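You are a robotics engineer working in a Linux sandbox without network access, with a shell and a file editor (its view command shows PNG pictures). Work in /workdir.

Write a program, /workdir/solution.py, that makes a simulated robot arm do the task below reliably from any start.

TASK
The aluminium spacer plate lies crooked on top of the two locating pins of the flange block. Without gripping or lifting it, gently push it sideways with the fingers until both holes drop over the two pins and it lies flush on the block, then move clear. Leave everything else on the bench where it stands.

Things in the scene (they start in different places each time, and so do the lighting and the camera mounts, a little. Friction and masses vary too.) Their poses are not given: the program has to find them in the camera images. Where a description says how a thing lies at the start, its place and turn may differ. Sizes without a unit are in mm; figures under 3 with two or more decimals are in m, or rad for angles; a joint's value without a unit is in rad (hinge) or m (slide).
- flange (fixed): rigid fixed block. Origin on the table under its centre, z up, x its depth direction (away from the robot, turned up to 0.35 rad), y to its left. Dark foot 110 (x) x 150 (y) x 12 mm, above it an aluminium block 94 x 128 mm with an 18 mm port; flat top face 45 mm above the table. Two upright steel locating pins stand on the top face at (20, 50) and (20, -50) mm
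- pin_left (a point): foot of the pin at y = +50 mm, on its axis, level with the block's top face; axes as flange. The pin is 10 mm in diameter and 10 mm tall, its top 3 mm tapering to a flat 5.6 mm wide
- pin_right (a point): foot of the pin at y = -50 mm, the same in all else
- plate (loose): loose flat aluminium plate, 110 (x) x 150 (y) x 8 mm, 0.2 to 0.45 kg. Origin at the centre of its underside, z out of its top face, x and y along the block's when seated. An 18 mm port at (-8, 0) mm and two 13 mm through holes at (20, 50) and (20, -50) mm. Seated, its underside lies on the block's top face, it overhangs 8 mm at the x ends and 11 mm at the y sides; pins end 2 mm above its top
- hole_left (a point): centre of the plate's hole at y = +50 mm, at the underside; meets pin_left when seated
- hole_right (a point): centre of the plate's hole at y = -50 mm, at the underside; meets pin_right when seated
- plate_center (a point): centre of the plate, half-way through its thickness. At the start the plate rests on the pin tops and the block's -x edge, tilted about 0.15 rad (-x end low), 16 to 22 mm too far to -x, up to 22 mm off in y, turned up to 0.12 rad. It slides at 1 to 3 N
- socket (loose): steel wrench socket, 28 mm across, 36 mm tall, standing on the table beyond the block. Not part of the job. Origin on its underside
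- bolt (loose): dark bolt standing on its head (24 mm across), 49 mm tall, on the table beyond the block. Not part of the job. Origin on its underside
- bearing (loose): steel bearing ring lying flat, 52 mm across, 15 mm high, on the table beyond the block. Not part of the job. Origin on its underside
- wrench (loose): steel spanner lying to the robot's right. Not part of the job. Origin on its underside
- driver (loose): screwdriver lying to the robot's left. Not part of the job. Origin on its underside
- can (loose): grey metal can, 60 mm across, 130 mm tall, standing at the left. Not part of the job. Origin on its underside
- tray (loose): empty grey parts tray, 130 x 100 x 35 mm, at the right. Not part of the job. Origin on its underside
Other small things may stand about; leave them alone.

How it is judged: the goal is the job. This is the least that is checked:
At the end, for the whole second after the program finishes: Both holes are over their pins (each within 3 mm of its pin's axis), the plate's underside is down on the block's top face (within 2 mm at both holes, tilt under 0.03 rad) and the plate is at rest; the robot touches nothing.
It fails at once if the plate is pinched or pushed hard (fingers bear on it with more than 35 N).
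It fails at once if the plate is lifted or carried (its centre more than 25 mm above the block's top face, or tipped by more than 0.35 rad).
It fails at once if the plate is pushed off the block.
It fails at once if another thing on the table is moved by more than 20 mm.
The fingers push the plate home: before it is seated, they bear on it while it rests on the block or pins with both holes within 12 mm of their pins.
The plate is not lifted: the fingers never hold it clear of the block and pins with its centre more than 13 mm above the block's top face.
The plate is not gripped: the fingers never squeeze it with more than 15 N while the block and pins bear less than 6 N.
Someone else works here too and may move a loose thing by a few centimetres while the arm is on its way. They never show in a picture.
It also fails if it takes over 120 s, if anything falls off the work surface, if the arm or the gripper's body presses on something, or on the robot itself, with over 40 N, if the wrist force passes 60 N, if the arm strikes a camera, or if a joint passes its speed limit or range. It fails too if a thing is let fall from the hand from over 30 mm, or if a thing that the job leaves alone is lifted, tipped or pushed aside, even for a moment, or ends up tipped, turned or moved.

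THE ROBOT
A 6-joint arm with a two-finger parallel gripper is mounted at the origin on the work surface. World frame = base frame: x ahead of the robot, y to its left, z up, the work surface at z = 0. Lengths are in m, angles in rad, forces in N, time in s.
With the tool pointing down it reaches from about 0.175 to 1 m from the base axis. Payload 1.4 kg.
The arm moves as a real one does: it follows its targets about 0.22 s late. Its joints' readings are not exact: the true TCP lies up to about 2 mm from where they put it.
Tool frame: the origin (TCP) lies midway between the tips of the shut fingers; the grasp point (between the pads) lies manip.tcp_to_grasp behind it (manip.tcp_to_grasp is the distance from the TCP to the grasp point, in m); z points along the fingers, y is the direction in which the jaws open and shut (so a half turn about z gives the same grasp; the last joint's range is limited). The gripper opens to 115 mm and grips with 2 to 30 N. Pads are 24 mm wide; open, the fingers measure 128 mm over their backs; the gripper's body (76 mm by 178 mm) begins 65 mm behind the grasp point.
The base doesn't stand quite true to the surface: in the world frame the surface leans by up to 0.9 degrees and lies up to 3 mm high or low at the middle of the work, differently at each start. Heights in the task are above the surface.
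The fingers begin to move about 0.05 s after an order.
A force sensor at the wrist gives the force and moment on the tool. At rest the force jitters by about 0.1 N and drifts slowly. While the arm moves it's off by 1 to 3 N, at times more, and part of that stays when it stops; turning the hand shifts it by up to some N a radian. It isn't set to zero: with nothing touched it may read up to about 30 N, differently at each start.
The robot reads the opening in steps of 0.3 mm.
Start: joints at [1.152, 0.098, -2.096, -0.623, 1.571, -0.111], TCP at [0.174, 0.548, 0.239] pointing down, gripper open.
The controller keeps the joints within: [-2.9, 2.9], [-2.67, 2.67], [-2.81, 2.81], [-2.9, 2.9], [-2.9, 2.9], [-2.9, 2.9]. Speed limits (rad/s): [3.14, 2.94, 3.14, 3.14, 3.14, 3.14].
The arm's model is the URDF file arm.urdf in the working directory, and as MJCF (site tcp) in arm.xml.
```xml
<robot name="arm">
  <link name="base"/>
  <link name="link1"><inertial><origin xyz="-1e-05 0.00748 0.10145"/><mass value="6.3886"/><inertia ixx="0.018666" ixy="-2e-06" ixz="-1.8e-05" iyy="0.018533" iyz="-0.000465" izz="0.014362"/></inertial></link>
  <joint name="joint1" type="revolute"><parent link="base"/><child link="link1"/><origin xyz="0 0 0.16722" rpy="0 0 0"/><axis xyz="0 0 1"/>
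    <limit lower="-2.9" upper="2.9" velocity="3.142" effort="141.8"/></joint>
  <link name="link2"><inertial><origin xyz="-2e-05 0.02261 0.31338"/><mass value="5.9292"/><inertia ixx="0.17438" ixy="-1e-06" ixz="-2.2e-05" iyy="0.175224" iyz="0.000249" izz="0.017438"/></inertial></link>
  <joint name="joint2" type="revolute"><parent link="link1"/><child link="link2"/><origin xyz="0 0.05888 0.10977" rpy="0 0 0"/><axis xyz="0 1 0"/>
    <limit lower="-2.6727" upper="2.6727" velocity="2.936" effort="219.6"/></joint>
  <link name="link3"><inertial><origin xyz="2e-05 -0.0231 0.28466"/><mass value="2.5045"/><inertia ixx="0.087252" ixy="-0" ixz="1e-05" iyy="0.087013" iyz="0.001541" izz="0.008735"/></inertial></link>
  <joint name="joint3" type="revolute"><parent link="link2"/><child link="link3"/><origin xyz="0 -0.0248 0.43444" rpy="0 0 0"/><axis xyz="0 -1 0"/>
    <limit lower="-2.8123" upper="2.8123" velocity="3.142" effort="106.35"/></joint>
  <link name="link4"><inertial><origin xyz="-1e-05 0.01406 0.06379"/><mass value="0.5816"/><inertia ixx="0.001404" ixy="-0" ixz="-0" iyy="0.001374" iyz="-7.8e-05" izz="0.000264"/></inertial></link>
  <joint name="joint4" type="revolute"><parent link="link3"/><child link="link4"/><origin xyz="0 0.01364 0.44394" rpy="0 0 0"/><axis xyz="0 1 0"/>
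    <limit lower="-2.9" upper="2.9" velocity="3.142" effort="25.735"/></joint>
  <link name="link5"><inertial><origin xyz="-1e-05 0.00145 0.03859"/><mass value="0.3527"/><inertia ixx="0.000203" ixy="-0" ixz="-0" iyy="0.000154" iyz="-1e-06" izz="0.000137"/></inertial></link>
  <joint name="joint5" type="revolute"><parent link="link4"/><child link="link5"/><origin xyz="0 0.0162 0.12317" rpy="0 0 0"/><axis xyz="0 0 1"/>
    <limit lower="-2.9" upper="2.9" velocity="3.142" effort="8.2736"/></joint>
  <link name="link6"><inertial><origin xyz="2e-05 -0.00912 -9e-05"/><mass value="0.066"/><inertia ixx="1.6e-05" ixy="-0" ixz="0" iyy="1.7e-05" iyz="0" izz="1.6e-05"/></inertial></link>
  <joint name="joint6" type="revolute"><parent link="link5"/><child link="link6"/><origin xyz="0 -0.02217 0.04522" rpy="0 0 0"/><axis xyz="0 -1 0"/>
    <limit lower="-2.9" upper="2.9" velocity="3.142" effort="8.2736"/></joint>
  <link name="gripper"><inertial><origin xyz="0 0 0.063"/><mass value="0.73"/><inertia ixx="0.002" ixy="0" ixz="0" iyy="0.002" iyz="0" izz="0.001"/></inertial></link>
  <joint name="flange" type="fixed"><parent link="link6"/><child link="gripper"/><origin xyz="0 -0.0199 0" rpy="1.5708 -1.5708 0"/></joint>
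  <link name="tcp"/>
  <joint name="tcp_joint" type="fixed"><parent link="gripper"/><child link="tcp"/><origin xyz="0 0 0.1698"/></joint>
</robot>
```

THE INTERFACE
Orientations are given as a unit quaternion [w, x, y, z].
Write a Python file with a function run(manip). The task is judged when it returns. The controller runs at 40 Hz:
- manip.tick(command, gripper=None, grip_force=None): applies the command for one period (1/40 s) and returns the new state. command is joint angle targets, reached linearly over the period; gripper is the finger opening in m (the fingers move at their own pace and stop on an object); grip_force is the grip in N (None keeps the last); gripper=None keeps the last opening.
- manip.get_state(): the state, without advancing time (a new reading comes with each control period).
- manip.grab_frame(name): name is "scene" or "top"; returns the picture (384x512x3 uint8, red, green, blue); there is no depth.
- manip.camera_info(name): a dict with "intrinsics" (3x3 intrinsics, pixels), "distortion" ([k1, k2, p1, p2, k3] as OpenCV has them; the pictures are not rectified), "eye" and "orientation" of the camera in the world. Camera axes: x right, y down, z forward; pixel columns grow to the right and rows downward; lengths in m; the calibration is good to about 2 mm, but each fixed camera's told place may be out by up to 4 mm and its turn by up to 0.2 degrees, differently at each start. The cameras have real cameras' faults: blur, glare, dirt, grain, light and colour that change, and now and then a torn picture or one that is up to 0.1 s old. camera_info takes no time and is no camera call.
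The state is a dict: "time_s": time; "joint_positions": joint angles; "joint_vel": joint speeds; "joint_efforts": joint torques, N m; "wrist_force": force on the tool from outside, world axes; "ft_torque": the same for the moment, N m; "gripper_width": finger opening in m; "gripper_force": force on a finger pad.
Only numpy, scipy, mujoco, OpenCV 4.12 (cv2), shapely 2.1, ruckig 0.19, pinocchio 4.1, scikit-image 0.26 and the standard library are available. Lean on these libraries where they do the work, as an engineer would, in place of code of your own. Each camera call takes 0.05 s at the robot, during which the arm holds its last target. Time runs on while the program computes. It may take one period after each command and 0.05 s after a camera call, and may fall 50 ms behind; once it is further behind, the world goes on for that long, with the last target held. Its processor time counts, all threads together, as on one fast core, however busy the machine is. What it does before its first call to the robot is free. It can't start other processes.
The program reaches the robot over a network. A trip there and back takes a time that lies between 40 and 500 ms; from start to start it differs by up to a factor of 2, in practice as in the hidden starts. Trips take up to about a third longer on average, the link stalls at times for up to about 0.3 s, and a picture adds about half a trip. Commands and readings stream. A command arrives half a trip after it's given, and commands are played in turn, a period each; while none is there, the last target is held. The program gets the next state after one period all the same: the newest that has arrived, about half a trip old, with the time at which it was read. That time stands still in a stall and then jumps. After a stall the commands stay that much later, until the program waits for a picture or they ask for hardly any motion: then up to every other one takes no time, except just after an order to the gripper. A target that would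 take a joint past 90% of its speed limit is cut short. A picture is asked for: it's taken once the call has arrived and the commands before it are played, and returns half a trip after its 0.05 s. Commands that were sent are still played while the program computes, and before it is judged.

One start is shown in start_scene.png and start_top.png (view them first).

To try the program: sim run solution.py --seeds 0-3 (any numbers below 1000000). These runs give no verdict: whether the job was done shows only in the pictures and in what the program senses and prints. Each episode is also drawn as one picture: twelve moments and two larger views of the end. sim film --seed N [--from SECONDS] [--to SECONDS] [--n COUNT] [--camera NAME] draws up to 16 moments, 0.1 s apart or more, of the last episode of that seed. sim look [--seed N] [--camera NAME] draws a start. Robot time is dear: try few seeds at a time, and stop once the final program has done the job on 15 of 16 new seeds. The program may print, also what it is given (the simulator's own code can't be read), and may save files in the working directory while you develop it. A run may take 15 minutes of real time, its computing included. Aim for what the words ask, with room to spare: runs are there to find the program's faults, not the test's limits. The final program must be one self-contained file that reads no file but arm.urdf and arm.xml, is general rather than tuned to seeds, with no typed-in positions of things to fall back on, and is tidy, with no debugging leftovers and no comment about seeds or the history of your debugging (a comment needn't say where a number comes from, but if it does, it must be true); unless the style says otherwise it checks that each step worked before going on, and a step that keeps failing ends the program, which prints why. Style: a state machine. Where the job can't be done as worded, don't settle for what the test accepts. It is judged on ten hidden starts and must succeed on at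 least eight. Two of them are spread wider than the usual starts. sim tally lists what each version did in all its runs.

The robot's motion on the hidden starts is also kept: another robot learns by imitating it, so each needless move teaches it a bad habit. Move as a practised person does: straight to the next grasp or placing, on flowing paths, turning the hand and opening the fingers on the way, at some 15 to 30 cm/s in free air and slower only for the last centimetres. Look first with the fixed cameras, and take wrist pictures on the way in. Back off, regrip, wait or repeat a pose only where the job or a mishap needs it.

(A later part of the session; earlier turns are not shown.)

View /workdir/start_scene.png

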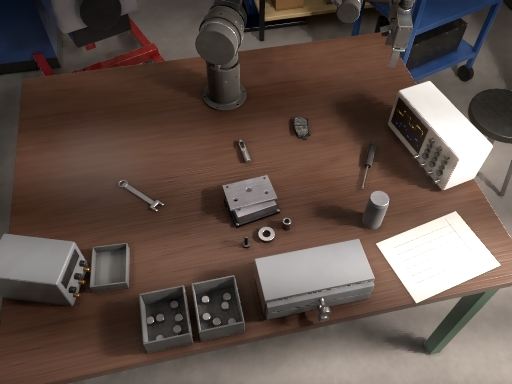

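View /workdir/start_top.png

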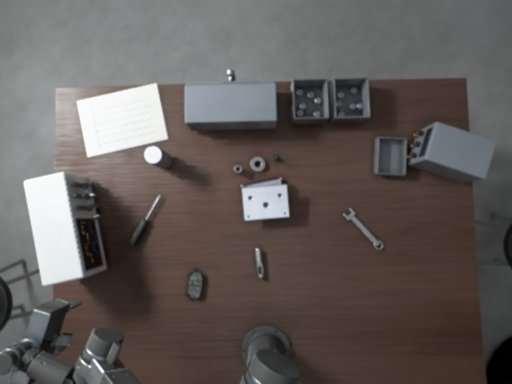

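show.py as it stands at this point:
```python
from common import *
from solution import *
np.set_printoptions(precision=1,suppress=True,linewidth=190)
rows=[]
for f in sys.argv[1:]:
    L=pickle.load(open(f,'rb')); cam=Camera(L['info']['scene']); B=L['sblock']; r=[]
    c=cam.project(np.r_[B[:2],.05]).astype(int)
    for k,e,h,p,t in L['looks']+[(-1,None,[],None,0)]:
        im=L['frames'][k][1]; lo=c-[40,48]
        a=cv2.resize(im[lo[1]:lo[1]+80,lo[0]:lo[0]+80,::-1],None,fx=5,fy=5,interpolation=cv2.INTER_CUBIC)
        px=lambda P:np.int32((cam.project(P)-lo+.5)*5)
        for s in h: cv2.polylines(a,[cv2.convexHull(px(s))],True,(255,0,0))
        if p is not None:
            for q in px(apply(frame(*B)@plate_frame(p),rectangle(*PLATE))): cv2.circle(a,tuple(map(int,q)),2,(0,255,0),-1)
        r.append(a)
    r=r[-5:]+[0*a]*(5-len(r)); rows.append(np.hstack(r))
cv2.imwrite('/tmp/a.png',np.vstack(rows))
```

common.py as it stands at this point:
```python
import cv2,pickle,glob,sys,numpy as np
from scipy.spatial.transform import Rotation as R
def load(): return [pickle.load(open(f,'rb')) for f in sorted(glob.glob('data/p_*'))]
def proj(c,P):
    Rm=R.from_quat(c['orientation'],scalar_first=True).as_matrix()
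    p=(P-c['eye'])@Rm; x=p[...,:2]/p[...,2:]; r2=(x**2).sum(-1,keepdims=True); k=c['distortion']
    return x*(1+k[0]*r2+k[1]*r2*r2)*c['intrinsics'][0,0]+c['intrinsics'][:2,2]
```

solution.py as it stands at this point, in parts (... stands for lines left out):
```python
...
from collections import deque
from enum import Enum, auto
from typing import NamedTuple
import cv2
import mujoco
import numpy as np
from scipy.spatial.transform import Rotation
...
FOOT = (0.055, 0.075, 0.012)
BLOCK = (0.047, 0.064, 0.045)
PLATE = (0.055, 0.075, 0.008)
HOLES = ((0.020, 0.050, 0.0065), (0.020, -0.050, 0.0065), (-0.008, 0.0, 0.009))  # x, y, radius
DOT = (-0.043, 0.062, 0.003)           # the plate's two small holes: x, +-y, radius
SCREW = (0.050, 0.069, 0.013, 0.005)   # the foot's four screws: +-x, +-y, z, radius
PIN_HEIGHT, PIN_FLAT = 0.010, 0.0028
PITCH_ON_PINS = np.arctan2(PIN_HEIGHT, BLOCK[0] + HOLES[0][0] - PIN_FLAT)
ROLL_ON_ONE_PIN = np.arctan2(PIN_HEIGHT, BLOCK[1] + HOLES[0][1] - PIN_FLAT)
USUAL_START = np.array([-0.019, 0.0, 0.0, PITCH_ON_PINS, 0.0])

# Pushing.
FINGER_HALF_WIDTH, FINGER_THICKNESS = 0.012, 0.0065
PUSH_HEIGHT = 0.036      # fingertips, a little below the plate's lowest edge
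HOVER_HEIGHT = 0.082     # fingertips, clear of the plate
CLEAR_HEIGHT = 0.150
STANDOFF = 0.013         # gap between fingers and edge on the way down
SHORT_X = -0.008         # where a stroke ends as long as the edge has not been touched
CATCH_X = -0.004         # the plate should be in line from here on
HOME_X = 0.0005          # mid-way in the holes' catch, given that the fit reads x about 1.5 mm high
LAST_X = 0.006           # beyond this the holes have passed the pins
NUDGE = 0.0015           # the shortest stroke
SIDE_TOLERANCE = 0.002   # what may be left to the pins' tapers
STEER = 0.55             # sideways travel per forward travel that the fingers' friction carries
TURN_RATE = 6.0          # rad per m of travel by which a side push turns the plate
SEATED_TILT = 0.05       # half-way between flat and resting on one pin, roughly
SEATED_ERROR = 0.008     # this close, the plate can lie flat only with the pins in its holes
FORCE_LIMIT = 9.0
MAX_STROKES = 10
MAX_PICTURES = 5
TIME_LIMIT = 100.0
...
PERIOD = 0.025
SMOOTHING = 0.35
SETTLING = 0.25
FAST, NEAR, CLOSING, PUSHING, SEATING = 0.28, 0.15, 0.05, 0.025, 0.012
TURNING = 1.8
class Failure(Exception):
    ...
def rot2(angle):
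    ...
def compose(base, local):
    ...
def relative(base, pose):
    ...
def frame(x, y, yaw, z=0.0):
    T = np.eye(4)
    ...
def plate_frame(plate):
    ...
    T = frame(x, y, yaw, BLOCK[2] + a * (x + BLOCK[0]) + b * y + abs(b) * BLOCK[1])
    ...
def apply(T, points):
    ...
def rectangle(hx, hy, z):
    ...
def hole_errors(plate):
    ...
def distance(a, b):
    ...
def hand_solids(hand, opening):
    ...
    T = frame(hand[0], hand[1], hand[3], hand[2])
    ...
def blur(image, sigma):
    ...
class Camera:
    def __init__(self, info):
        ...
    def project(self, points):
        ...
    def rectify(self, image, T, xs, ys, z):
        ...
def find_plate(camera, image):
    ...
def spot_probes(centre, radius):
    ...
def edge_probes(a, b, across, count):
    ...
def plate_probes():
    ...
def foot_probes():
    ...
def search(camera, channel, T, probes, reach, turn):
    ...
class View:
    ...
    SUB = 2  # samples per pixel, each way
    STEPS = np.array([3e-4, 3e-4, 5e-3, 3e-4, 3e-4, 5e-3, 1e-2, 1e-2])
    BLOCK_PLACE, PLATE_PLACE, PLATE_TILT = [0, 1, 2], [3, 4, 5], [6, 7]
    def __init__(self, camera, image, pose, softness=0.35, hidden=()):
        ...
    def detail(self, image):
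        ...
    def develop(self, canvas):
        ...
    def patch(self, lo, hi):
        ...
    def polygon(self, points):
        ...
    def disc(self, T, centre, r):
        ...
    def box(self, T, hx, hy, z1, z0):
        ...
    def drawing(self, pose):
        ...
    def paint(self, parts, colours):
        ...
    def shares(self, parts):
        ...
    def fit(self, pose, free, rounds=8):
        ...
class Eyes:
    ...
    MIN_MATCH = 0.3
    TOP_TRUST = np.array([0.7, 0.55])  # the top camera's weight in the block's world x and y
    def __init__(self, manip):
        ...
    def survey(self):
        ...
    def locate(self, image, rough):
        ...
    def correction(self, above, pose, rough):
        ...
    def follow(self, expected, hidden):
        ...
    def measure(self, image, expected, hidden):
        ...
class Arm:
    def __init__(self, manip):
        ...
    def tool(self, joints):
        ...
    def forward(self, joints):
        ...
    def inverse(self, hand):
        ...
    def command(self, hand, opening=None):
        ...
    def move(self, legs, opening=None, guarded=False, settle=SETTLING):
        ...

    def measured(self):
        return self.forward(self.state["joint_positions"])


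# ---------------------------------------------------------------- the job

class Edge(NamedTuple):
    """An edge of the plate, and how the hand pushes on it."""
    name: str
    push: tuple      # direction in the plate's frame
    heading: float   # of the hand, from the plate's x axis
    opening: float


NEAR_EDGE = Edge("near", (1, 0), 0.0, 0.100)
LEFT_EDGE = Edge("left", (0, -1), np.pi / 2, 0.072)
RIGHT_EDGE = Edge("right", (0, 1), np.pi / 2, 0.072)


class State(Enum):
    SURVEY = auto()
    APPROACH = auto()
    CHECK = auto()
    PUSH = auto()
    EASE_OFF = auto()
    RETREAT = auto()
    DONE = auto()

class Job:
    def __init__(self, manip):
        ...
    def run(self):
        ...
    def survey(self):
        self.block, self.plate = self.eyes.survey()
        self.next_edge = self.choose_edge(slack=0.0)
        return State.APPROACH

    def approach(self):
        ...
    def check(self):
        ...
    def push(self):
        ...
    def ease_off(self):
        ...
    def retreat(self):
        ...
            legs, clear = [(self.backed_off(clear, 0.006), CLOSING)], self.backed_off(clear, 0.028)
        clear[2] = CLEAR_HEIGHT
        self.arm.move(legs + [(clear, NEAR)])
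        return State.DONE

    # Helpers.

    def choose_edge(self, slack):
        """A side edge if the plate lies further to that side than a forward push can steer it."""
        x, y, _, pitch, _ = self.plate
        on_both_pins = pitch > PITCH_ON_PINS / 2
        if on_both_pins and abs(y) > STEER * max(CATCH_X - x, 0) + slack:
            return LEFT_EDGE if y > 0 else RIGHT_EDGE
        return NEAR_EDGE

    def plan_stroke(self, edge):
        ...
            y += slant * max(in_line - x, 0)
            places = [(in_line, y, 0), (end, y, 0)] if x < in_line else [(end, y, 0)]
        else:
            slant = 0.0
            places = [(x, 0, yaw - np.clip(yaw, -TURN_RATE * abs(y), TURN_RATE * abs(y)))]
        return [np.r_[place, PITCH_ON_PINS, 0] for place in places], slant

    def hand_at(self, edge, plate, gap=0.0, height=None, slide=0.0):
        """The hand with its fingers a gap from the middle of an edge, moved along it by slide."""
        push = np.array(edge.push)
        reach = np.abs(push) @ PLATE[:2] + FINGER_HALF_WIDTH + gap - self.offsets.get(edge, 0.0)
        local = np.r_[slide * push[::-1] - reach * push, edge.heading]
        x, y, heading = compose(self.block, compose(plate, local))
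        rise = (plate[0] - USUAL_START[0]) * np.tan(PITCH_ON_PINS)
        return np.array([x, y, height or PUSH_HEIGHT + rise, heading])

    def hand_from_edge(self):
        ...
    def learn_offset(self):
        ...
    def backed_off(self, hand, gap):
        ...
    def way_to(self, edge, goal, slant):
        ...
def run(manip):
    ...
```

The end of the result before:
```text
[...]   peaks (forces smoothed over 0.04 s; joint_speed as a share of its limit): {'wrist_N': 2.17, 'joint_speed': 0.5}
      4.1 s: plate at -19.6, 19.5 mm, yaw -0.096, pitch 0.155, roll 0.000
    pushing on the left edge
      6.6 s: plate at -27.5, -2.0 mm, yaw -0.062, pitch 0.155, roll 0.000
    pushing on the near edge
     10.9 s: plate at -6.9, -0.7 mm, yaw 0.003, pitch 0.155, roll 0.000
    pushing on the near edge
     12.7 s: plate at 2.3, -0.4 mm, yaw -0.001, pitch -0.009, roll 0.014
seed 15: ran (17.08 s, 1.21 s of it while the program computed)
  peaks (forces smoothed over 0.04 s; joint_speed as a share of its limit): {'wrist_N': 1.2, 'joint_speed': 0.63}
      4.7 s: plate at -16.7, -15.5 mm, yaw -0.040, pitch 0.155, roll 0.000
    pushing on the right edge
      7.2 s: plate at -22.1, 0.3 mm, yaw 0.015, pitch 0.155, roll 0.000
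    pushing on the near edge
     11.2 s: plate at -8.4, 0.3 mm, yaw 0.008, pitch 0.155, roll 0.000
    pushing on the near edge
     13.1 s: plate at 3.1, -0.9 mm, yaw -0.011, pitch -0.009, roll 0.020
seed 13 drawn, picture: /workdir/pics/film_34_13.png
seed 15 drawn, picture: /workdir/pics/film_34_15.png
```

```bash
cd /workdir; python - <<'E'
s=open('solution.py').read()
def rep(a,b):
    global s
    assert s.count(a)==1,a
    s=s.replace(a,b)
def cut(a,b,new):
    global s
    i=s.index(a); j=s.index(b,i); s=s[:i]+new+s[j:]
rep('''TURN_RATE =''','''DRIFT = 0.45             # the most the plate slips down its slope per travel of a side push
PIN_MARGIN = 0.006       # of the plate's far edge over the pins, below which it might slip off
TURN_RATE =''')
cut('class Edge','class State','''class Edge(NamedTuple):
    """An edge of the plate, and how the hand pushes on it (in the plate's frame)."""
    name: str
    point: tuple     # on the edge, midway between the fingers
    push: tuple      # direction
    heading: float   # of the hand
    opening: float


# A side push also holds the plate up its slope, so its line of force lies behind the middle.
NEAR_EDGE = Edge("near", (-PLATE[0], 0), (1, 0), 0.0, 0.100)
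LEFT_EDGE = Edge("left", (-0.006, PLATE[1]), (0, -1), np.pi / 2, 0.072)
RIGHT_EDGE = Edge("right", (-0.006, -PLATE[1]), (0, 1), np.pi / 2, 0.072)


''')
cut('    def choose_edge','    def hand_at','''    def steerable(self):
        """How far to the side a push on the near edge can still take the plate."""
        return STEER * max(CATCH_X - self.plate[0], 0)

    def side_travel(self):
        """The length of a side push; it leaves a little to the steering."""
        return abs(self.plate[1]) - self.steerable() / 3

    def choose_edge(self, slack):
        """A side edge if steering will not do, unless that might let the plate slip off the pins."""
        x, y, yaw, pitch, _ = self.plate
        on_both_pins = pitch > PITCH_ON_PINS / 2
        if not on_both_pins or abs(y) <= self.steerable() + slack:
            return NEAR_EDGE
        far_edge = x + PLATE[0] - abs(yaw) * HOLES[0][1] - DRIFT * self.side_travel()
        if far_edge < HOLES[0][0] - PIN_FLAT + PIN_MARGIN and x < SHORT_X - 0.005:
            return NEAR_EDGE
        return LEFT_EDGE if y > 0 else RIGHT_EDGE

    def plan_stroke(self, edge):
        """The poses through which the stroke is to take the plate, and its slant to the edge."""
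        x, y, yaw = self.plate[:3]
        if edge is NEAR_EDGE:
            in_line = abs(y) <= self.steerable() + SIDE_TOLERANCE
            going_home = edge in self.offsets and (in_line or x > SHORT_X - 0.005)
            end = max(HOME_X, x + NUDGE) if going_home else SHORT_X
            slant = np.clip(-y / (CATCH_X - x), -STEER, STEER) if x < CATCH_X else 0.0
            bend = min(CATCH_X, end)
            y += slant * max(bend - x, 0)
            places = [(bend, y, 0), (end, y, 0)] if x < bend else [(end, y, 0)]
        else:
            slant, travel = 0.0, self.side_travel()
            turn = np.clip(yaw, -TURN_RATE * travel, TURN_RATE * travel)
            places = [(x, y - np.sign(y) * travel, yaw - turn)]
        return [np.r_[place, PITCH_ON_PINS, 0] for place in places], slant

''')
rep('''from the middle of an edge, moved''','''from an edge, moved''')
rep('''        reach = np.abs(push) @ PLATE[:2] + FINGER_HALF_WIDTH + gap - self.offsets.get(edge, 0.0)
        local = np.r_[slide * push[::-1] - reach * push, edge.heading]''','''        back = FINGER_HALF_WIDTH + gap - self.offsets.get(edge, 0.0)
        local = np.r_[edge.point + slide * push[::-1] - back * push, edge.heading]''')
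rep("x < SHORT_X - 0.005:","x < LOW_X:")
rep("x > SHORT_X - 0.005)","x >= LOW_X)")
rep("SHORT_X = -0.008 ","LOW_X = -0.013           # from further back, a push forward is worth making before a side push\nSHORT_X = -0.008 ")
rep("PIN_MARGIN = 0.006","PIN_MARGIN = 0.005")
open('solution.py','w').write(s)
E
F="seed .*ran|plate at|push|peaks|Fail|seated|resist|Trace|Error|data/"
cat solution.py hook.py > dev.py; sim run dev.py --seeds 13 | grep -E "$F"
echo "== overshoot by 6 mm"; cat solution.py hook.py | sed 's/^HOME_X = 0.0005/HOME_X = 0.0065/' > dev.py; sim run dev.py --seeds 1 | grep -E "$F"
echo "== first home stroke with 0.09 rad yaw error"; cat solution.py hook.py | sed 's/places = \[(bend, y, 0), (end, y, 0)\] if x < bend else \[(end, y, 0)\]/w = 0.09 * (self.strokes < 2); end -= 0.005 * (self.strokes == 1); places = [(min(bend,end), y, w), (end, y, w)] if x < bend else [(end, y, w)]/' > dev.py; sim run dev.py --seeds 14 | grep -E "$F"
echo "== survey wrong by 25 mm, as if the plate had been moved"; cat solution.py hook.py | sed 's/^        self.next_edge = self.choose_edge(slack=0.0)/        self.plate[1] += 0.025; self.next_edge = self.choose_edge(slack=0.0)/' > dev.py; sim run dev.py --seeds 12 | grep -E "$F"
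echo "== steering 6 mm astray"; cat solution.py hook.py | sed 's/^            y += slant \* max(bend - x, 0)/            y += slant * max(bend - x, 0) + 0.007 * (self.strokes == 1)/' > dev.py; sim run dev.py --seeds 4 | grep -E "$F"
```

```text
seed 13: ran (16.33 s, 1.23 s of it while the program computed)
  peaks (forces smoothed over 0.04 s; joint_speed as a share of its limit): {'wrist_N': 2.16, 'joint_speed': 0.5}
      4.1 s: plate at -19.4, 19.5 mm, yaw -0.097, pitch 0.155, roll 0.000
    pushing on the left edge
      6.6 s: plate at -25.0, 2.3 mm, yaw -0.017, pitch 0.155, roll 0.000
    pushing on the near edge
     10.8 s: plate at -6.9, -0.3 mm, yaw 0.003, pitch 0.155, roll 0.000
    pushing on the near edge
     12.5 s: plate at 2.3, -0.3 mm, yaw -0.001, pitch -0.009, roll 0.014
    The plate is seated and the hand is clear.
    data/r_4831876.pkl
== overshoot by 6 mm
seed 1: ran (12.93 s, 0.97 s of it while the program computed)
  peaks (forces smoothed over 0.04 s; joint_speed as a share of its limit): {'wrist_N': 22.01, 'joint_speed': 0.19}
      4.0 s: plate at -19.2, -3.5 mm, yaw -0.021, pitch 0.155, roll 0.000
    pushing on the near edge
      6.1 s: plate at -8.4, -0.8 mm, yaw 0.008, pitch 0.155, roll 0.000
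    pushing on the near edge
    met resistance; easing off
      9.0 s: plate at 2.2, -0.3 mm, yaw -0.004, pitch 0.002, roll 0.016
    The plate is seated and the hand is clear.
    data/r_4543945.pkl
== first home stroke with 0.09 rad yaw error
seed 14: ran (13.31 s, 1.19 s of it while the program computed)
  peaks (forces smoothed over 0.04 s; joint_speed as a share of its limit): {'wrist_N': 2.93, 'joint_speed': 0.2}
      3.8 s: plate at -17.2, 1.2 mm, yaw 0.057, pitch 0.155, roll 0.000
    pushing on the near edge
      5.9 s: plate at -9.6, 1.3 mm, yaw 0.095, pitch 0.155, roll 0.000
    pushing on the near edge
      7.5 s: plate at -4.1, 0.7 mm, yaw 0.095, pitch 0.155, roll 0.000
    pushing on the near edge
      9.5 s: plate at 1.5, -1.1 mm, yaw -0.015, pitch 0.028, roll 0.013
    The plate is seated and the hand is clear.
    data/r_4612052.pkl
== survey wrong by 25 mm, as if the plate had been moved
seed 12: ran (17.88 s, 1.01 s of it while the program computed)
  peaks (forces smoothed over 0.04 s; joint_speed as a share of its limit): {'wrist_N': 1.94, 'joint_speed': 0.67}
      3.9 s: plate at -17.9, -12.0 mm, yaw -0.086, pitch 0.155, roll 0.000
    pushing on the right edge
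      8.2 s: plate at -21.5, -3.5 mm, yaw -0.029, pitch 0.155, roll 0.000
    pushing on the near edge
     11.9 s: plate at -4.6, -0.7 mm, yaw -0.003, pitch 0.155, roll 0.000
    pushing on the near edge
     13.6 s: plate at 3.3, -0.0 mm, yaw 0.005, pitch -0.005, roll -0.016
    The plate is seated and the hand is clear.
    data/r_4468575.pkl
== steering 6 mm astray
seed 4: ran (14.77 s, 1.43 s of it while the program computed)
  peaks (forces smoothed over 0.04 s; joint_speed as a share of its limit): {'wrist_N': 2.03, 'joint_speed': 0.2}
      4.6 s: plate at -17.8, -6.5 mm, yaw -0.078, pitch 0.155, roll 0.000
    pushing on the near edge
      7.1 s: plate at -10.9, -2.6 mm, yaw 0.005, pitch 0.155, roll 0.000
    pushing on the near edge
      9.8 s: plate at 0.9, -1.4 mm, yaw -0.002, pitch 0.020, roll 0.012
    The plate is seated and the hand is clear.
    data/r_4506838.pkl
```

```bash
cd /workdir; F="seed .*ran|plate at|push|peaks|Fail|seated|resist|Trace|Error|data/"
echo "== miss: no sideways correction in the first two strokes"; cat solution.py hook.py | sed 's/^        if not on_both_pins or abs(y)/        if self.strokes < 2 or not on_both_pins or abs(y)/; s/^            bend = min(CATCH_X, end)/            slant *= self.strokes >= 2; end = HOME_X if self.strokes == 1 else end; bend = min(CATCH_X, end)/' > dev.py; sim run dev.py --seeds 6 | grep -E "$F"
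echo "== uphill first"; cat solution.py hook.py | sed 's/^PIN_MARGIN = 0.005/PIN_MARGIN = 0.012/' > dev.py; sim run dev.py --seeds 11 | grep -E "$F"; python show.py data/r_4612052.pkl data/r_4891712.pkl data/r_4390728.pkl
```

View /tmp/a.png

```text
== miss: no sideways correction in the first two strokes
seed 6: ran (15.17 s, 1.02 s of it while the program computed)
  peaks (forces smoothed over 0.04 s; joint_speed as a share of its limit): {'wrist_N': 3.13, 'joint_speed': 0.5}
      3.9 s: plate at -15.3, 6.1 mm, yaw -0.045, pitch 0.155, roll 0.000
    pushing on the near edge
      5.8 s: plate at -9.1, 6.5 mm, yaw 0.011, pitch 0.155, roll 0.000
    pushing on the near edge
      7.9 s: plate at 1.1, 7.7 mm, yaw 0.021, pitch 0.155, roll 0.000
    pushing on the left edge
     11.3 s: plate at 1.2, -1.2 mm, yaw -0.001, pitch -0.000, roll 0.001
    The plate is seated and the hand is clear.
    data/r_4891712.pkl
== uphill first
seed 11: ran (18.63 s, 1.14 s of it while the program computed)
  peaks (forces smoothed over 0.04 s; joint_speed as a share of its limit): {'wrist_N': 1.55, 'joint_speed': 0.52}
      4.0 s: plate at -18.8, 18.9 mm, yaw -0.085, pitch 0.155, roll 0.000
    pushing on the near edge
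      6.6 s: plate at -9.8, 13.9 mm, yaw 0.016, pitch 0.155, roll 0.000
    pushing on the left edge
     10.3 s: plate at -10.0, -1.6 mm, yaw 0.003, pitch 0.155, roll 0.000
    pushing on the near edge
     14.5 s: plate at 2.2, 0.1 mm, yaw 0.005, pitch 0.018, roll 0.002
    The plate is seated and the hand is clear.
    data/r_4390728.pkl
```

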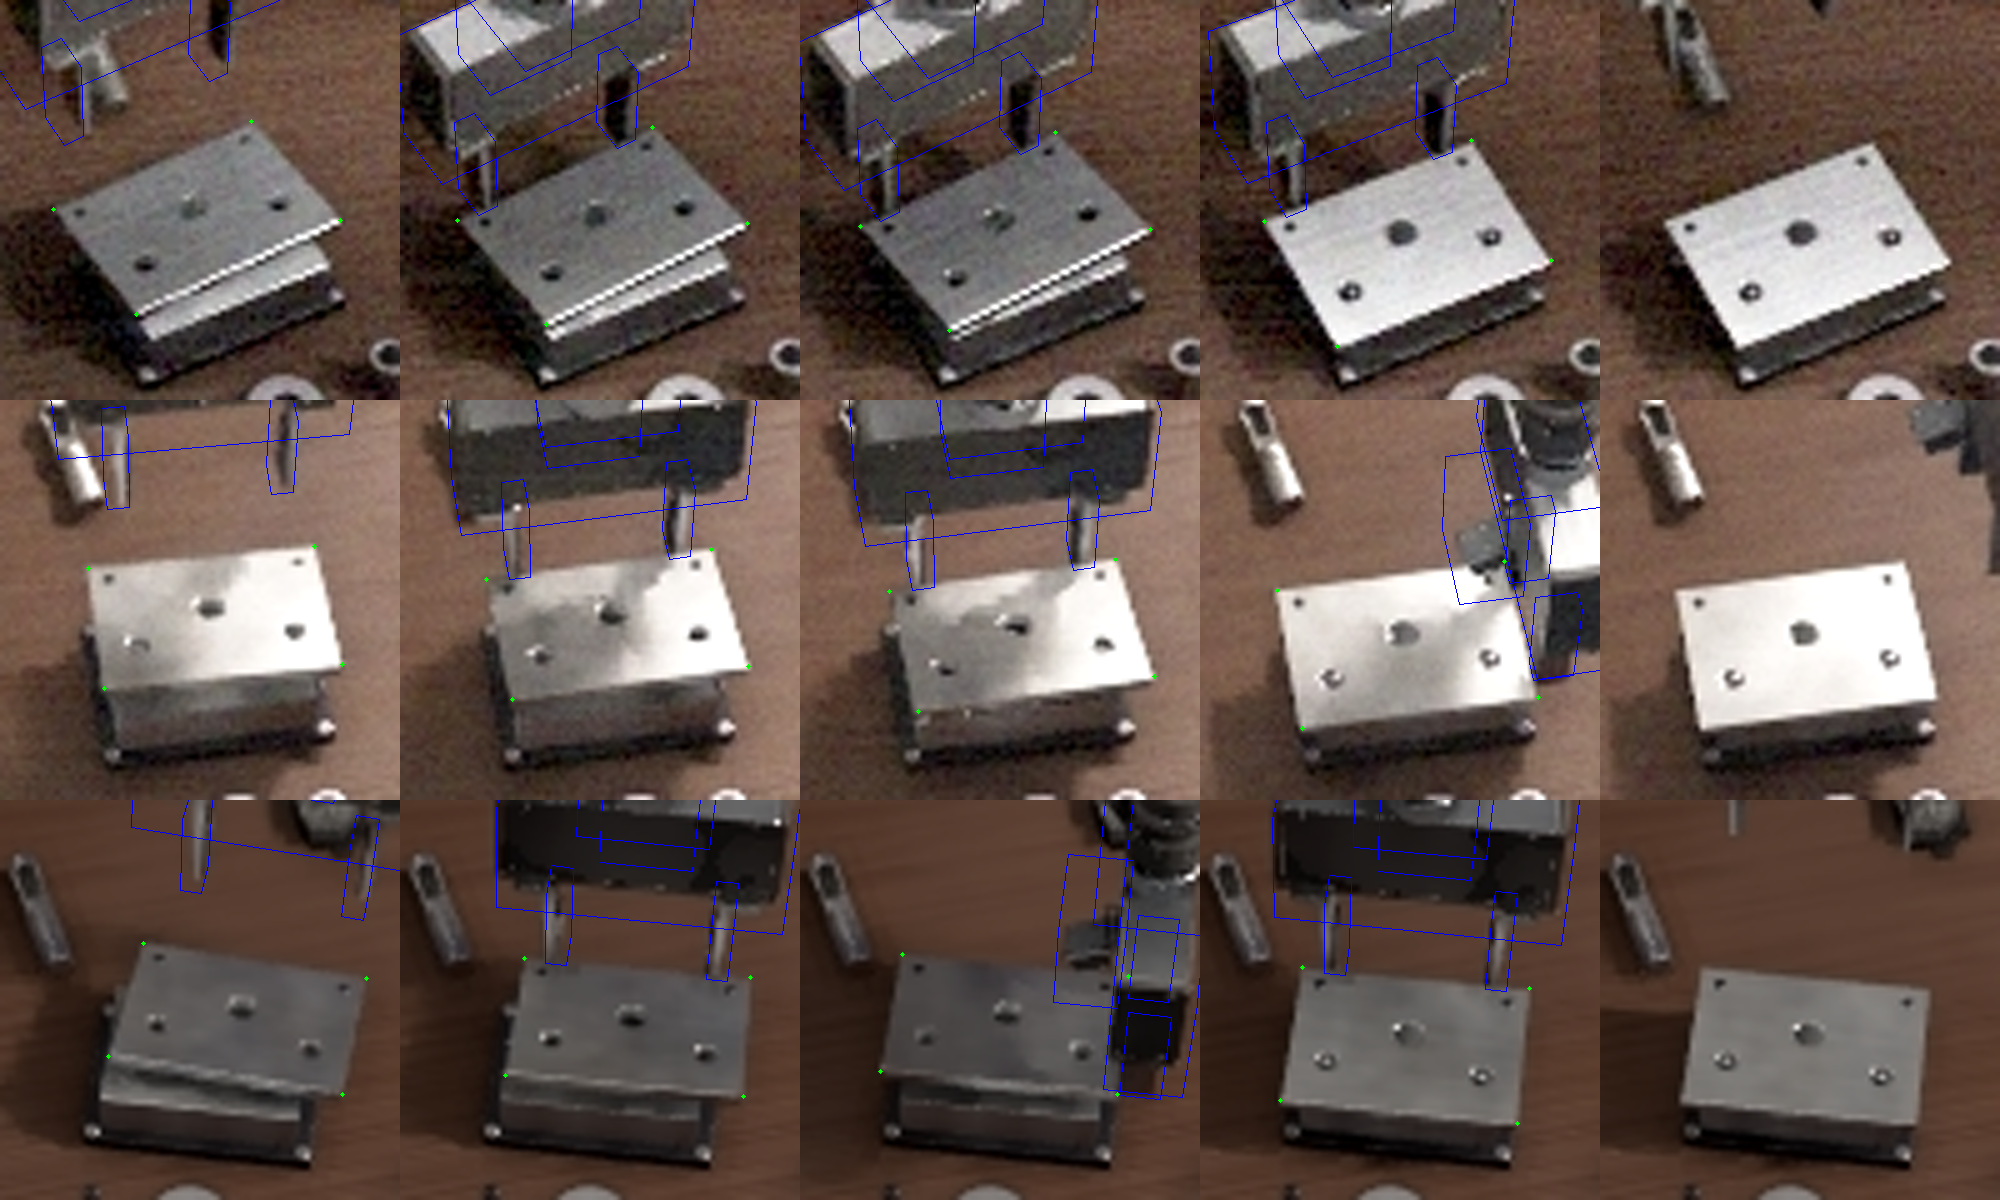

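```bash
cd /workdir; python -c "
from common import *
r=[]
for f in sorted(glob.glob('data/r_*')):
    F=pickle.load(open(f,'rb'))['frames'];a,b=[cv2.GaussianBlur(x[1].mean(2),(0,0),.7) for x in(F[1],F[-1])];b*=np.median(a)/np.median(b)
    r.append(np.clip(np.dstack([a,a,b])*1.6,0,255)[80:320,60:460].astype('u1'))
r+=[0*r[0]]*(-len(r)%4)
cv2.imwrite('/tmp/a.png',np.vstack([np.hstack(r[i:i+4]) for i in range(0,len(r),4)]))"; sed -n '1,66p;/^# -* arm/,$p' solution.py; awk 'length>105' solution.py
```

View /tmp/a.png

```text
"""Push the spacer plate sideways until its holes drop over the locating pins.

The top camera finds the plate; the scene camera measures it against the block by fitting a
drawing of both to the picture. Two spread fingers then push on one edge at a time: on a side
edge if the plate lies far off to that side, then on the near edge. The first stroke on the near
edge stops short of the pins, and the last is measured from there, with the fingers touching, so
that the errors of the cameras' mounts and of the arm cancel.

A planar pose is (x, y, yaw). The plate's pose is (x, y, yaw, pitch, roll) in the block's frame,
all zero when seated. The hand points down; its pose is (x, y, z, heading of tool x) in the world.
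"""
from collections import deque
from enum import Enum, auto
from typing import NamedTuple

import cv2
import mujoco
import numpy as np
from scipy.spatial.transform import Rotation

cv2.setNumThreads(1)

# The parts (m, rad). Boxes are (half depth, half width, height of the top).
FOOT = (0.055, 0.075, 0.012)
BLOCK = (0.047, 0.064, 0.045)
PLATE = (0.055, 0.075, 0.008)
HOLES = ((0.020, 0.050, 0.0065), (0.020, -0.050, 0.0065), (-0.008, 0.0, 0.009))  # x, y, radius
DOT = (-0.043, 0.062, 0.003)           # the plate's two small holes: x, +-y, radius
SCREW = (0.050, 0.069, 0.013, 0.005)   # the foot's four screws: +-x, +-y, z, radius
PIN_HEIGHT, PIN_FLAT = 0.010, 0.0028
PITCH_ON_PINS = np.arctan2(PIN_HEIGHT, BLOCK[0] + HOLES[0][0] - PIN_FLAT)
ROLL_ON_ONE_PIN = np.arctan2(PIN_HEIGHT, BLOCK[1] + HOLES[0][1] - PIN_FLAT)
USUAL_START = np.array([-0.019, 0.0, 0.0, PITCH_ON_PINS, 0.0])

# Pushing.
FINGER_HALF_WIDTH, FINGER_THICKNESS = 0.012, 0.0065
PUSH_HEIGHT = 0.036      # fingertips, a little below the plate's lowest edge
HOVER_HEIGHT = 0.082     # fingertips, clear of the plate
CLEAR_HEIGHT = 0.150
STANDOFF = 0.013         # gap between fingers and edge on the way down
LOW_X = -0.013           # from further back, a push forward is worth making before a side push
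SHORT_X = -0.008         # where a stroke ends as long as the edge has not been touched
CATCH_X = -0.004         # the plate should be in line from here on
HOME_X = 0.0005          # mid-way in the holes' catch, given that the fit reads x about 1.5 mm high
LAST_X = 0.006           # beyond this the holes have passed the pins
NUDGE = 0.0015           # the shortest stroke
SIDE_TOLERANCE = 0.002   # what may be left to the pins' tapers
STEER = 0.55             # sideways travel per forward travel that the fingers' friction carries
DRIFT = 0.45             # the most the plate slips down its slope per travel of a side push
PIN_MARGIN = 0.005       # of the plate's far edge over the pins, below which it might slip off
TURN_RATE = 6.0          # rad per m of travel by which a side push turns the plate
SEATED_TILT = 0.05       # half-way between flat and resting on one pin, roughly
SEATED_ERROR = 0.008     # this close, the plate can lie flat only with the pins in its holes
FORCE_LIMIT = 9.0
MAX_STROKES = 10
MAX_PICTURES = 5
TIME_LIMIT = 100.0

# Motion (s, m/s, rad/s).
PERIOD = 0.025
SMOOTHING = 0.35
SETTLING = 0.25
FAST, NEAR, CLOSING, PUSHING, SEATING = 0.28, 0.15, 0.05, 0.025, 0.012
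TURNING = 1.8


# ---------------------------------------------------------------- arm

class Arm:
    def __init__(self, manip):
        self.manip = manip
        self.model = mujoco.MjModel.from_xml_path("arm.xml")
        self.data = mujoco.MjData(self.model)
        self.state = manip.get_state()
        self.joints = np.array(self.state["joint_positions"])
        self.hand = self.forward(self.joints)  # as last commanded
        self.opening = self.state["gripper_width"]
        self.forces = deque([self.state["wrist_force"]], maxlen=int(1 / PERIOD))

    def tool(self, joints):
        self.data.qpos[:] = joints
        mujoco.mj_kinematics(self.model, self.data)
        site = self.data.site("tcp")
        return site.xpos.copy(), site.xmat.reshape(3, 3).copy()

    def forward(self, joints):
        position, R = self.tool(joints)
        return np.r_[position, np.arctan2(R[1, 0], R[0, 0])]

    def inverse(self, hand):
        goal = frame(0, 0, hand[3])[:3, :3] @ np.diag([1, -1, -1])
        joints, J = self.joints.copy(), np.zeros((6, 6))
        for _ in range(20):
            position, R = self.tool(joints)
            error = np.r_[hand[:3] - position, Rotation.from_matrix(goal @ R.T).as_rotvec()]
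            if np.abs(error).max() < 1e-5:
                if (np.abs(joints) < self.model.jnt_range[:, 1] - 0.02).all():
                    return joints
                break
            mujoco.mj_comPos(self.model, self.data)
            mujoco.mj_jacSite(self.model, self.data, J[:3], J[3:], self.model.site("tcp").id)
            joints += np.linalg.solve(J, error)
        raise Failure(f"the arm cannot reach {np.round(hand, 3)}")

    def command(self, hand, opening=None):
        """One control period. Returns how far the wrist force is from its recent level."""
        self.joints, self.hand = self.inverse(hand), hand
        self.state = self.manip.tick(self.joints, gripper=opening)
        self.forces.append(self.state["wrist_force"])
        recent = np.array(self.forces)
        return np.linalg.norm(np.median(recent[-3:], 0) - np.median(recent, 0))

    def move(self, legs, opening=None, guarded=False, settle=SETTLING):
        """Flow through legs of (hand pose, speed). False if a guarded move met resistance.

        The fingers go to the given opening as soon as they are up, clear of the plate.
        """
        path = [self.hand]
        for goal, speed in legs:
            start = path[-1]
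            seconds = max(np.linalg.norm(goal[:3] - start[:3]) / speed, abs(goal[3] - start[3]) / TURNING)
            path.extend(np.linspace(start, goal, int(np.ceil(seconds / PERIOD)) + 1)[1:])
        window = np.hanning(round(SMOOTHING / PERIOD) + 2)[1:-1]
        padded = np.pad(path, ((len(window) - 2, len(window) - 1 + round(settle / PERIOD)), (0, 0)), "edge")
        smooth = np.array([np.convolve(column, window / window.sum(), "valid") for column in padded.T]).T
        for hand in smooth:
            order = None
            if opening not in (None, self.opening) and hand[2] > HOVER_HEIGHT - 0.01:
                order = self.opening = opening
            if self.command(hand, order) > FORCE_LIMIT and guarded:
                return False
        return True

    def measured(self):
        return self.forward(self.state["joint_positions"])


# ---------------------------------------------------------------- the job

class Edge(NamedTuple):
    """An edge of the plate, and how the hand pushes on it (in the plate's frame)."""
    name: str
    point: tuple     # on the edge, midway between the fingers
    push: tuple      # direction
    heading: float   # of the hand
    opening: float


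# A side push also holds the plate up its slope, so its line of force lies behind the middle.
NEAR_EDGE = Edge("near", (-PLATE[0], 0), (1, 0), 0.0, 0.100)
LEFT_EDGE = Edge("left", (-0.006, PLATE[1]), (0, -1), np.pi / 2, 0.072)
RIGHT_EDGE = Edge("right", (-0.006, -PLATE[1]), (0, 1), np.pi / 2, 0.072)


class State(Enum):
    SURVEY = auto()
    APPROACH = auto()
    CHECK = auto()
    PUSH = auto()
    EASE_OFF = auto()
    RETREAT = auto()
    DONE = auto()


class Job:
    def __init__(self, manip):
        self.eyes, self.arm = Eyes(manip), Arm(manip)
        self.block = self.plate = None
        self.edge = None       # the edge at which the fingers are down
        self.next_edge = None
        self.offsets = {}      # per edge: how much further in than reckoned the fingers meet it
        self.strokes = 0
        self.failure = None

    def run(self):
        steps = {State.SURVEY: self.survey, State.APPROACH: self.approach, State.CHECK: self.check,
                 State.PUSH: self.push, State.EASE_OFF: self.ease_off, State.RETREAT: self.retreat}
        state = State.SURVEY
        while state is not State.DONE:
            try:
                state = steps[state]()
            except Failure as failure:
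                self.failure = self.failure or f"{state.name}: {failure}"
                state = State.RETREAT if self.edge and state is not State.RETREAT else State.DONE
        print(f"Failed in {self.failure}" if self.failure else "The plate is seated and the hand is clear.")

    # States: each does its step and returns the next state.

    def survey(self):
        self.block, self.plate = self.eyes.survey()
        self.next_edge = self.choose_edge(slack=0.0)
        return State.APPROACH

    def approach(self):
        """Arc over the bench to just above the first edge to be pushed."""
        edge = self.next_edge
        _, slant = self.plan_stroke(edge)
        start = self.arm.hand
        goal = self.hand_at(edge, self.plate, STANDOFF, HOVER_HEIGHT, -slant * STANDOFF)
        s = np.linspace(0, 1, 13)[1:]
        arc = start + np.c_[s, s, s ** 3, s] * (goal - start)
        speeds = [FAST] * (len(s) - 1) + [NEAR]
        self.arm.move(zip(arc, speeds), edge.opening, settle=0)
        return State.CHECK

    def check(self):
        """See where the plate is now and what is left to do."""
        expected = self.plate
        hand_as_seen = self.arm.hand + np.r_[self.eyes.block[:2] - self.block[:2], 0, 0]
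        self.plate = self.eyes.follow(expected, hand_solids(hand_as_seen, self.arm.opening))
        x, y, yaw, pitch, roll = self.plate
        print(f"{self.arm.state['time_s']:5.1f} s: plate at {1e3 * x:.1f}, {1e3 * y:.1f} mm, "
              f"yaw {yaw:.3f}, pitch {pitch:.3f}, roll {roll:.3f}")
        if np.hypot(pitch, roll) < SEATED_TILT and hole_errors(self.plate).max() < SEATED_ERROR:
            return State.RETREAT
        if x > LAST_X:
            raise Failure("the plate lies beyond the pins")
        if self.strokes >= MAX_STROKES or self.arm.state["time_s"] > TIME_LIMIT:
            raise Failure(f"the plate is not seated after {self.strokes} strokes")
        if self.edge:
            self.learn_offset()
        if self.strokes or distance(self.plate, expected) > SIDE_TOLERANCE:
            self.next_edge = self.choose_edge(slack=SIDE_TOLERANCE)
        return State.PUSH

    def push(self):
        """One stroke; the fingers first go to the edge unless they are already at it."""
        edge = self.next_edge
        goals, slant = self.plan_stroke(edge)
        if edge is self.edge:
            legs, slide = [], self.hand_from_edge()[0] @ edge.push[::-1]
        else:
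            legs, slide = self.way_to(edge, goals[0], slant), 0.0
        speed = SEATING if edge is NEAR_EDGE and edge in self.offsets else PUSHING
        legs += [(self.hand_at(edge, goal, slide=slide), speed) for goal in goals]
        self.edge, self.plate = edge, goals[-1]
        self.strokes += 1
        print(f"pushing on the {edge.name} edge")
        return State.CHECK if self.arm.move(legs, edge.opening, guarded=True) else State.EASE_OFF

    def ease_off(self):
        """After resistance: give way a little, upwards if the fingers were not yet down."""
        print("met resistance; easing off")
        hand = self.arm.measured()
        if hand[2] > PUSH_HEIGHT + 0.008:
            hand[2], self.edge = HOVER_HEIGHT, None
        else:
            hand = self.backed_off(hand, 0.002)
        self.arm.move([(hand, NEAR)])
        return State.CHECK

    def retreat(self):
        legs, clear = [], self.arm.hand.copy()
        if self.edge:
            legs, clear = [(self.backed_off(clear, 0.006), CLOSING)], self.backed_off(clear, 0.028)
        clear[2] = CLEAR_HEIGHT
        self.arm.move(legs + [(clear, NEAR)])
        return State.DONE

    # Helpers.

    def steerable(self):
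        """How far to the side a push on the near edge can still take the plate."""
        return STEER * max(CATCH_X - self.plate[0], 0)

    def side_travel(self):
        """The length of a side push; it leaves a little to the steering."""
        return abs(self.plate[1]) - self.steerable() / 3

    def choose_edge(self, slack):
        """A side edge if steering will not do, unless that might let the plate slip off the pins."""
        x, y, yaw, pitch, _ = self.plate
        on_both_pins = pitch > PITCH_ON_PINS / 2
        if not on_both_pins or abs(y) <= self.steerable() + slack:
            return NEAR_EDGE
        far_edge = x + PLATE[0] - abs(yaw) * HOLES[0][1] - DRIFT * self.side_travel()
        if far_edge < HOLES[0][0] - PIN_FLAT + PIN_MARGIN and x < LOW_X:
            return NEAR_EDGE
        return LEFT_EDGE if y > 0 else RIGHT_EDGE

    def plan_stroke(self, edge):
        """The poses through which the stroke is to take the plate, and its slant to the edge."""
        x, y, yaw = self.plate[:3]
        if edge is NEAR_EDGE:
            in_line = abs(y) <= self.steerable() + SIDE_TOLERANCE
            going_home = edge in self.offsets and (in_line or x >= LOW_X)
            end = max(HOME_X, x + NUDGE) if going_home else SHORT_X
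            slant = np.clip(-y / (CATCH_X - x), -STEER, STEER) if x < CATCH_X else 0.0
            bend = min(CATCH_X, end)
            y += slant * max(bend - x, 0)
            places = [(bend, y, 0), (end, y, 0)] if x < bend else [(end, y, 0)]
        else:
            slant, travel = 0.0, self.side_travel()
            turn = np.clip(yaw, -TURN_RATE * travel, TURN_RATE * travel)
            places = [(x, y - np.sign(y) * travel, yaw - turn)]
        return [np.r_[place, PITCH_ON_PINS, 0] for place in places], slant

    def hand_at(self, edge, plate, gap=0.0, height=None, slide=0.0):
        """The hand with its fingers a gap from an edge, moved along it by slide."""
        push = np.array(edge.push)
        back = FINGER_HALF_WIDTH + gap - self.offsets.get(edge, 0.0)
        local = np.r_[edge.point + slide * push[::-1] - back * push, edge.heading]
        x, y, heading = compose(self.block, compose(plate, local))
        rise = (plate[0] - USUAL_START[0]) * np.tan(PITCH_ON_PINS)
        return np.array([x, y, height or PUSH_HEIGHT + rise, heading])

    def hand_from_edge(self):
        """Where the hand is, seen from its place at the present edge, in the plate's axes."""
        place = self.hand_at(self.edge, self.plate)
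        shift = (self.arm.hand[:2] - place[:2]) @ rot2(self.block[2] + self.plate[2])
        return shift, self.arm.hand[3] - place[3]

    def learn_offset(self):
        """After a stroke the leading finger is at the edge, or at least not past it."""
        shift, turn = self.hand_from_edge()
        lead = abs(turn) * (self.edge.opening + FINGER_THICKNESS) / 2
        self.offsets[self.edge] = self.offsets.get(self.edge, 0.0) + shift @ self.edge.push + lead

    def backed_off(self, hand, gap):
        back = -gap * rot2(self.block[2]) @ self.edge.push
        return hand + np.r_[back, 0, 0]

    def way_to(self, edge, goal, slant):
        """Legs that take the fingers up, over the plate, down, and in along the stroke's line."""
        legs = []
        if self.edge:
            above = self.backed_off(self.arm.hand, 0.008)
            above[2] = HOVER_HEIGHT
            legs = [(self.backed_off(self.arm.hand, 0.004), CLOSING), (above, NEAR)]
        least_gap = (self.plate[:2] - goal[:2]) @ edge.push
        for gap, height, speed in ((STANDOFF, HOVER_HEIGHT, NEAR), (STANDOFF, None, NEAR),
                                   (0.005, None, CLOSING), (0.0, None, PUSHING)):
            gap = max(gap, least_gap)
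            legs.append((self.hand_at(edge, self.plate, gap, height, -slant * gap), speed))
        return legs


def run(manip):
    Job(manip).run()
            seconds = max(np.linalg.norm(goal[:3] - start[:3]) / speed, abs(goal[3] - start[3]) / TURNING)
        padded = np.pad(path, ((len(window) - 2, len(window) - 1 + round(settle / PERIOD)), (0, 0)), "edge")
        print(f"Failed in {self.failure}" if self.failure else "The plate is seated and the hand is clear.")
```

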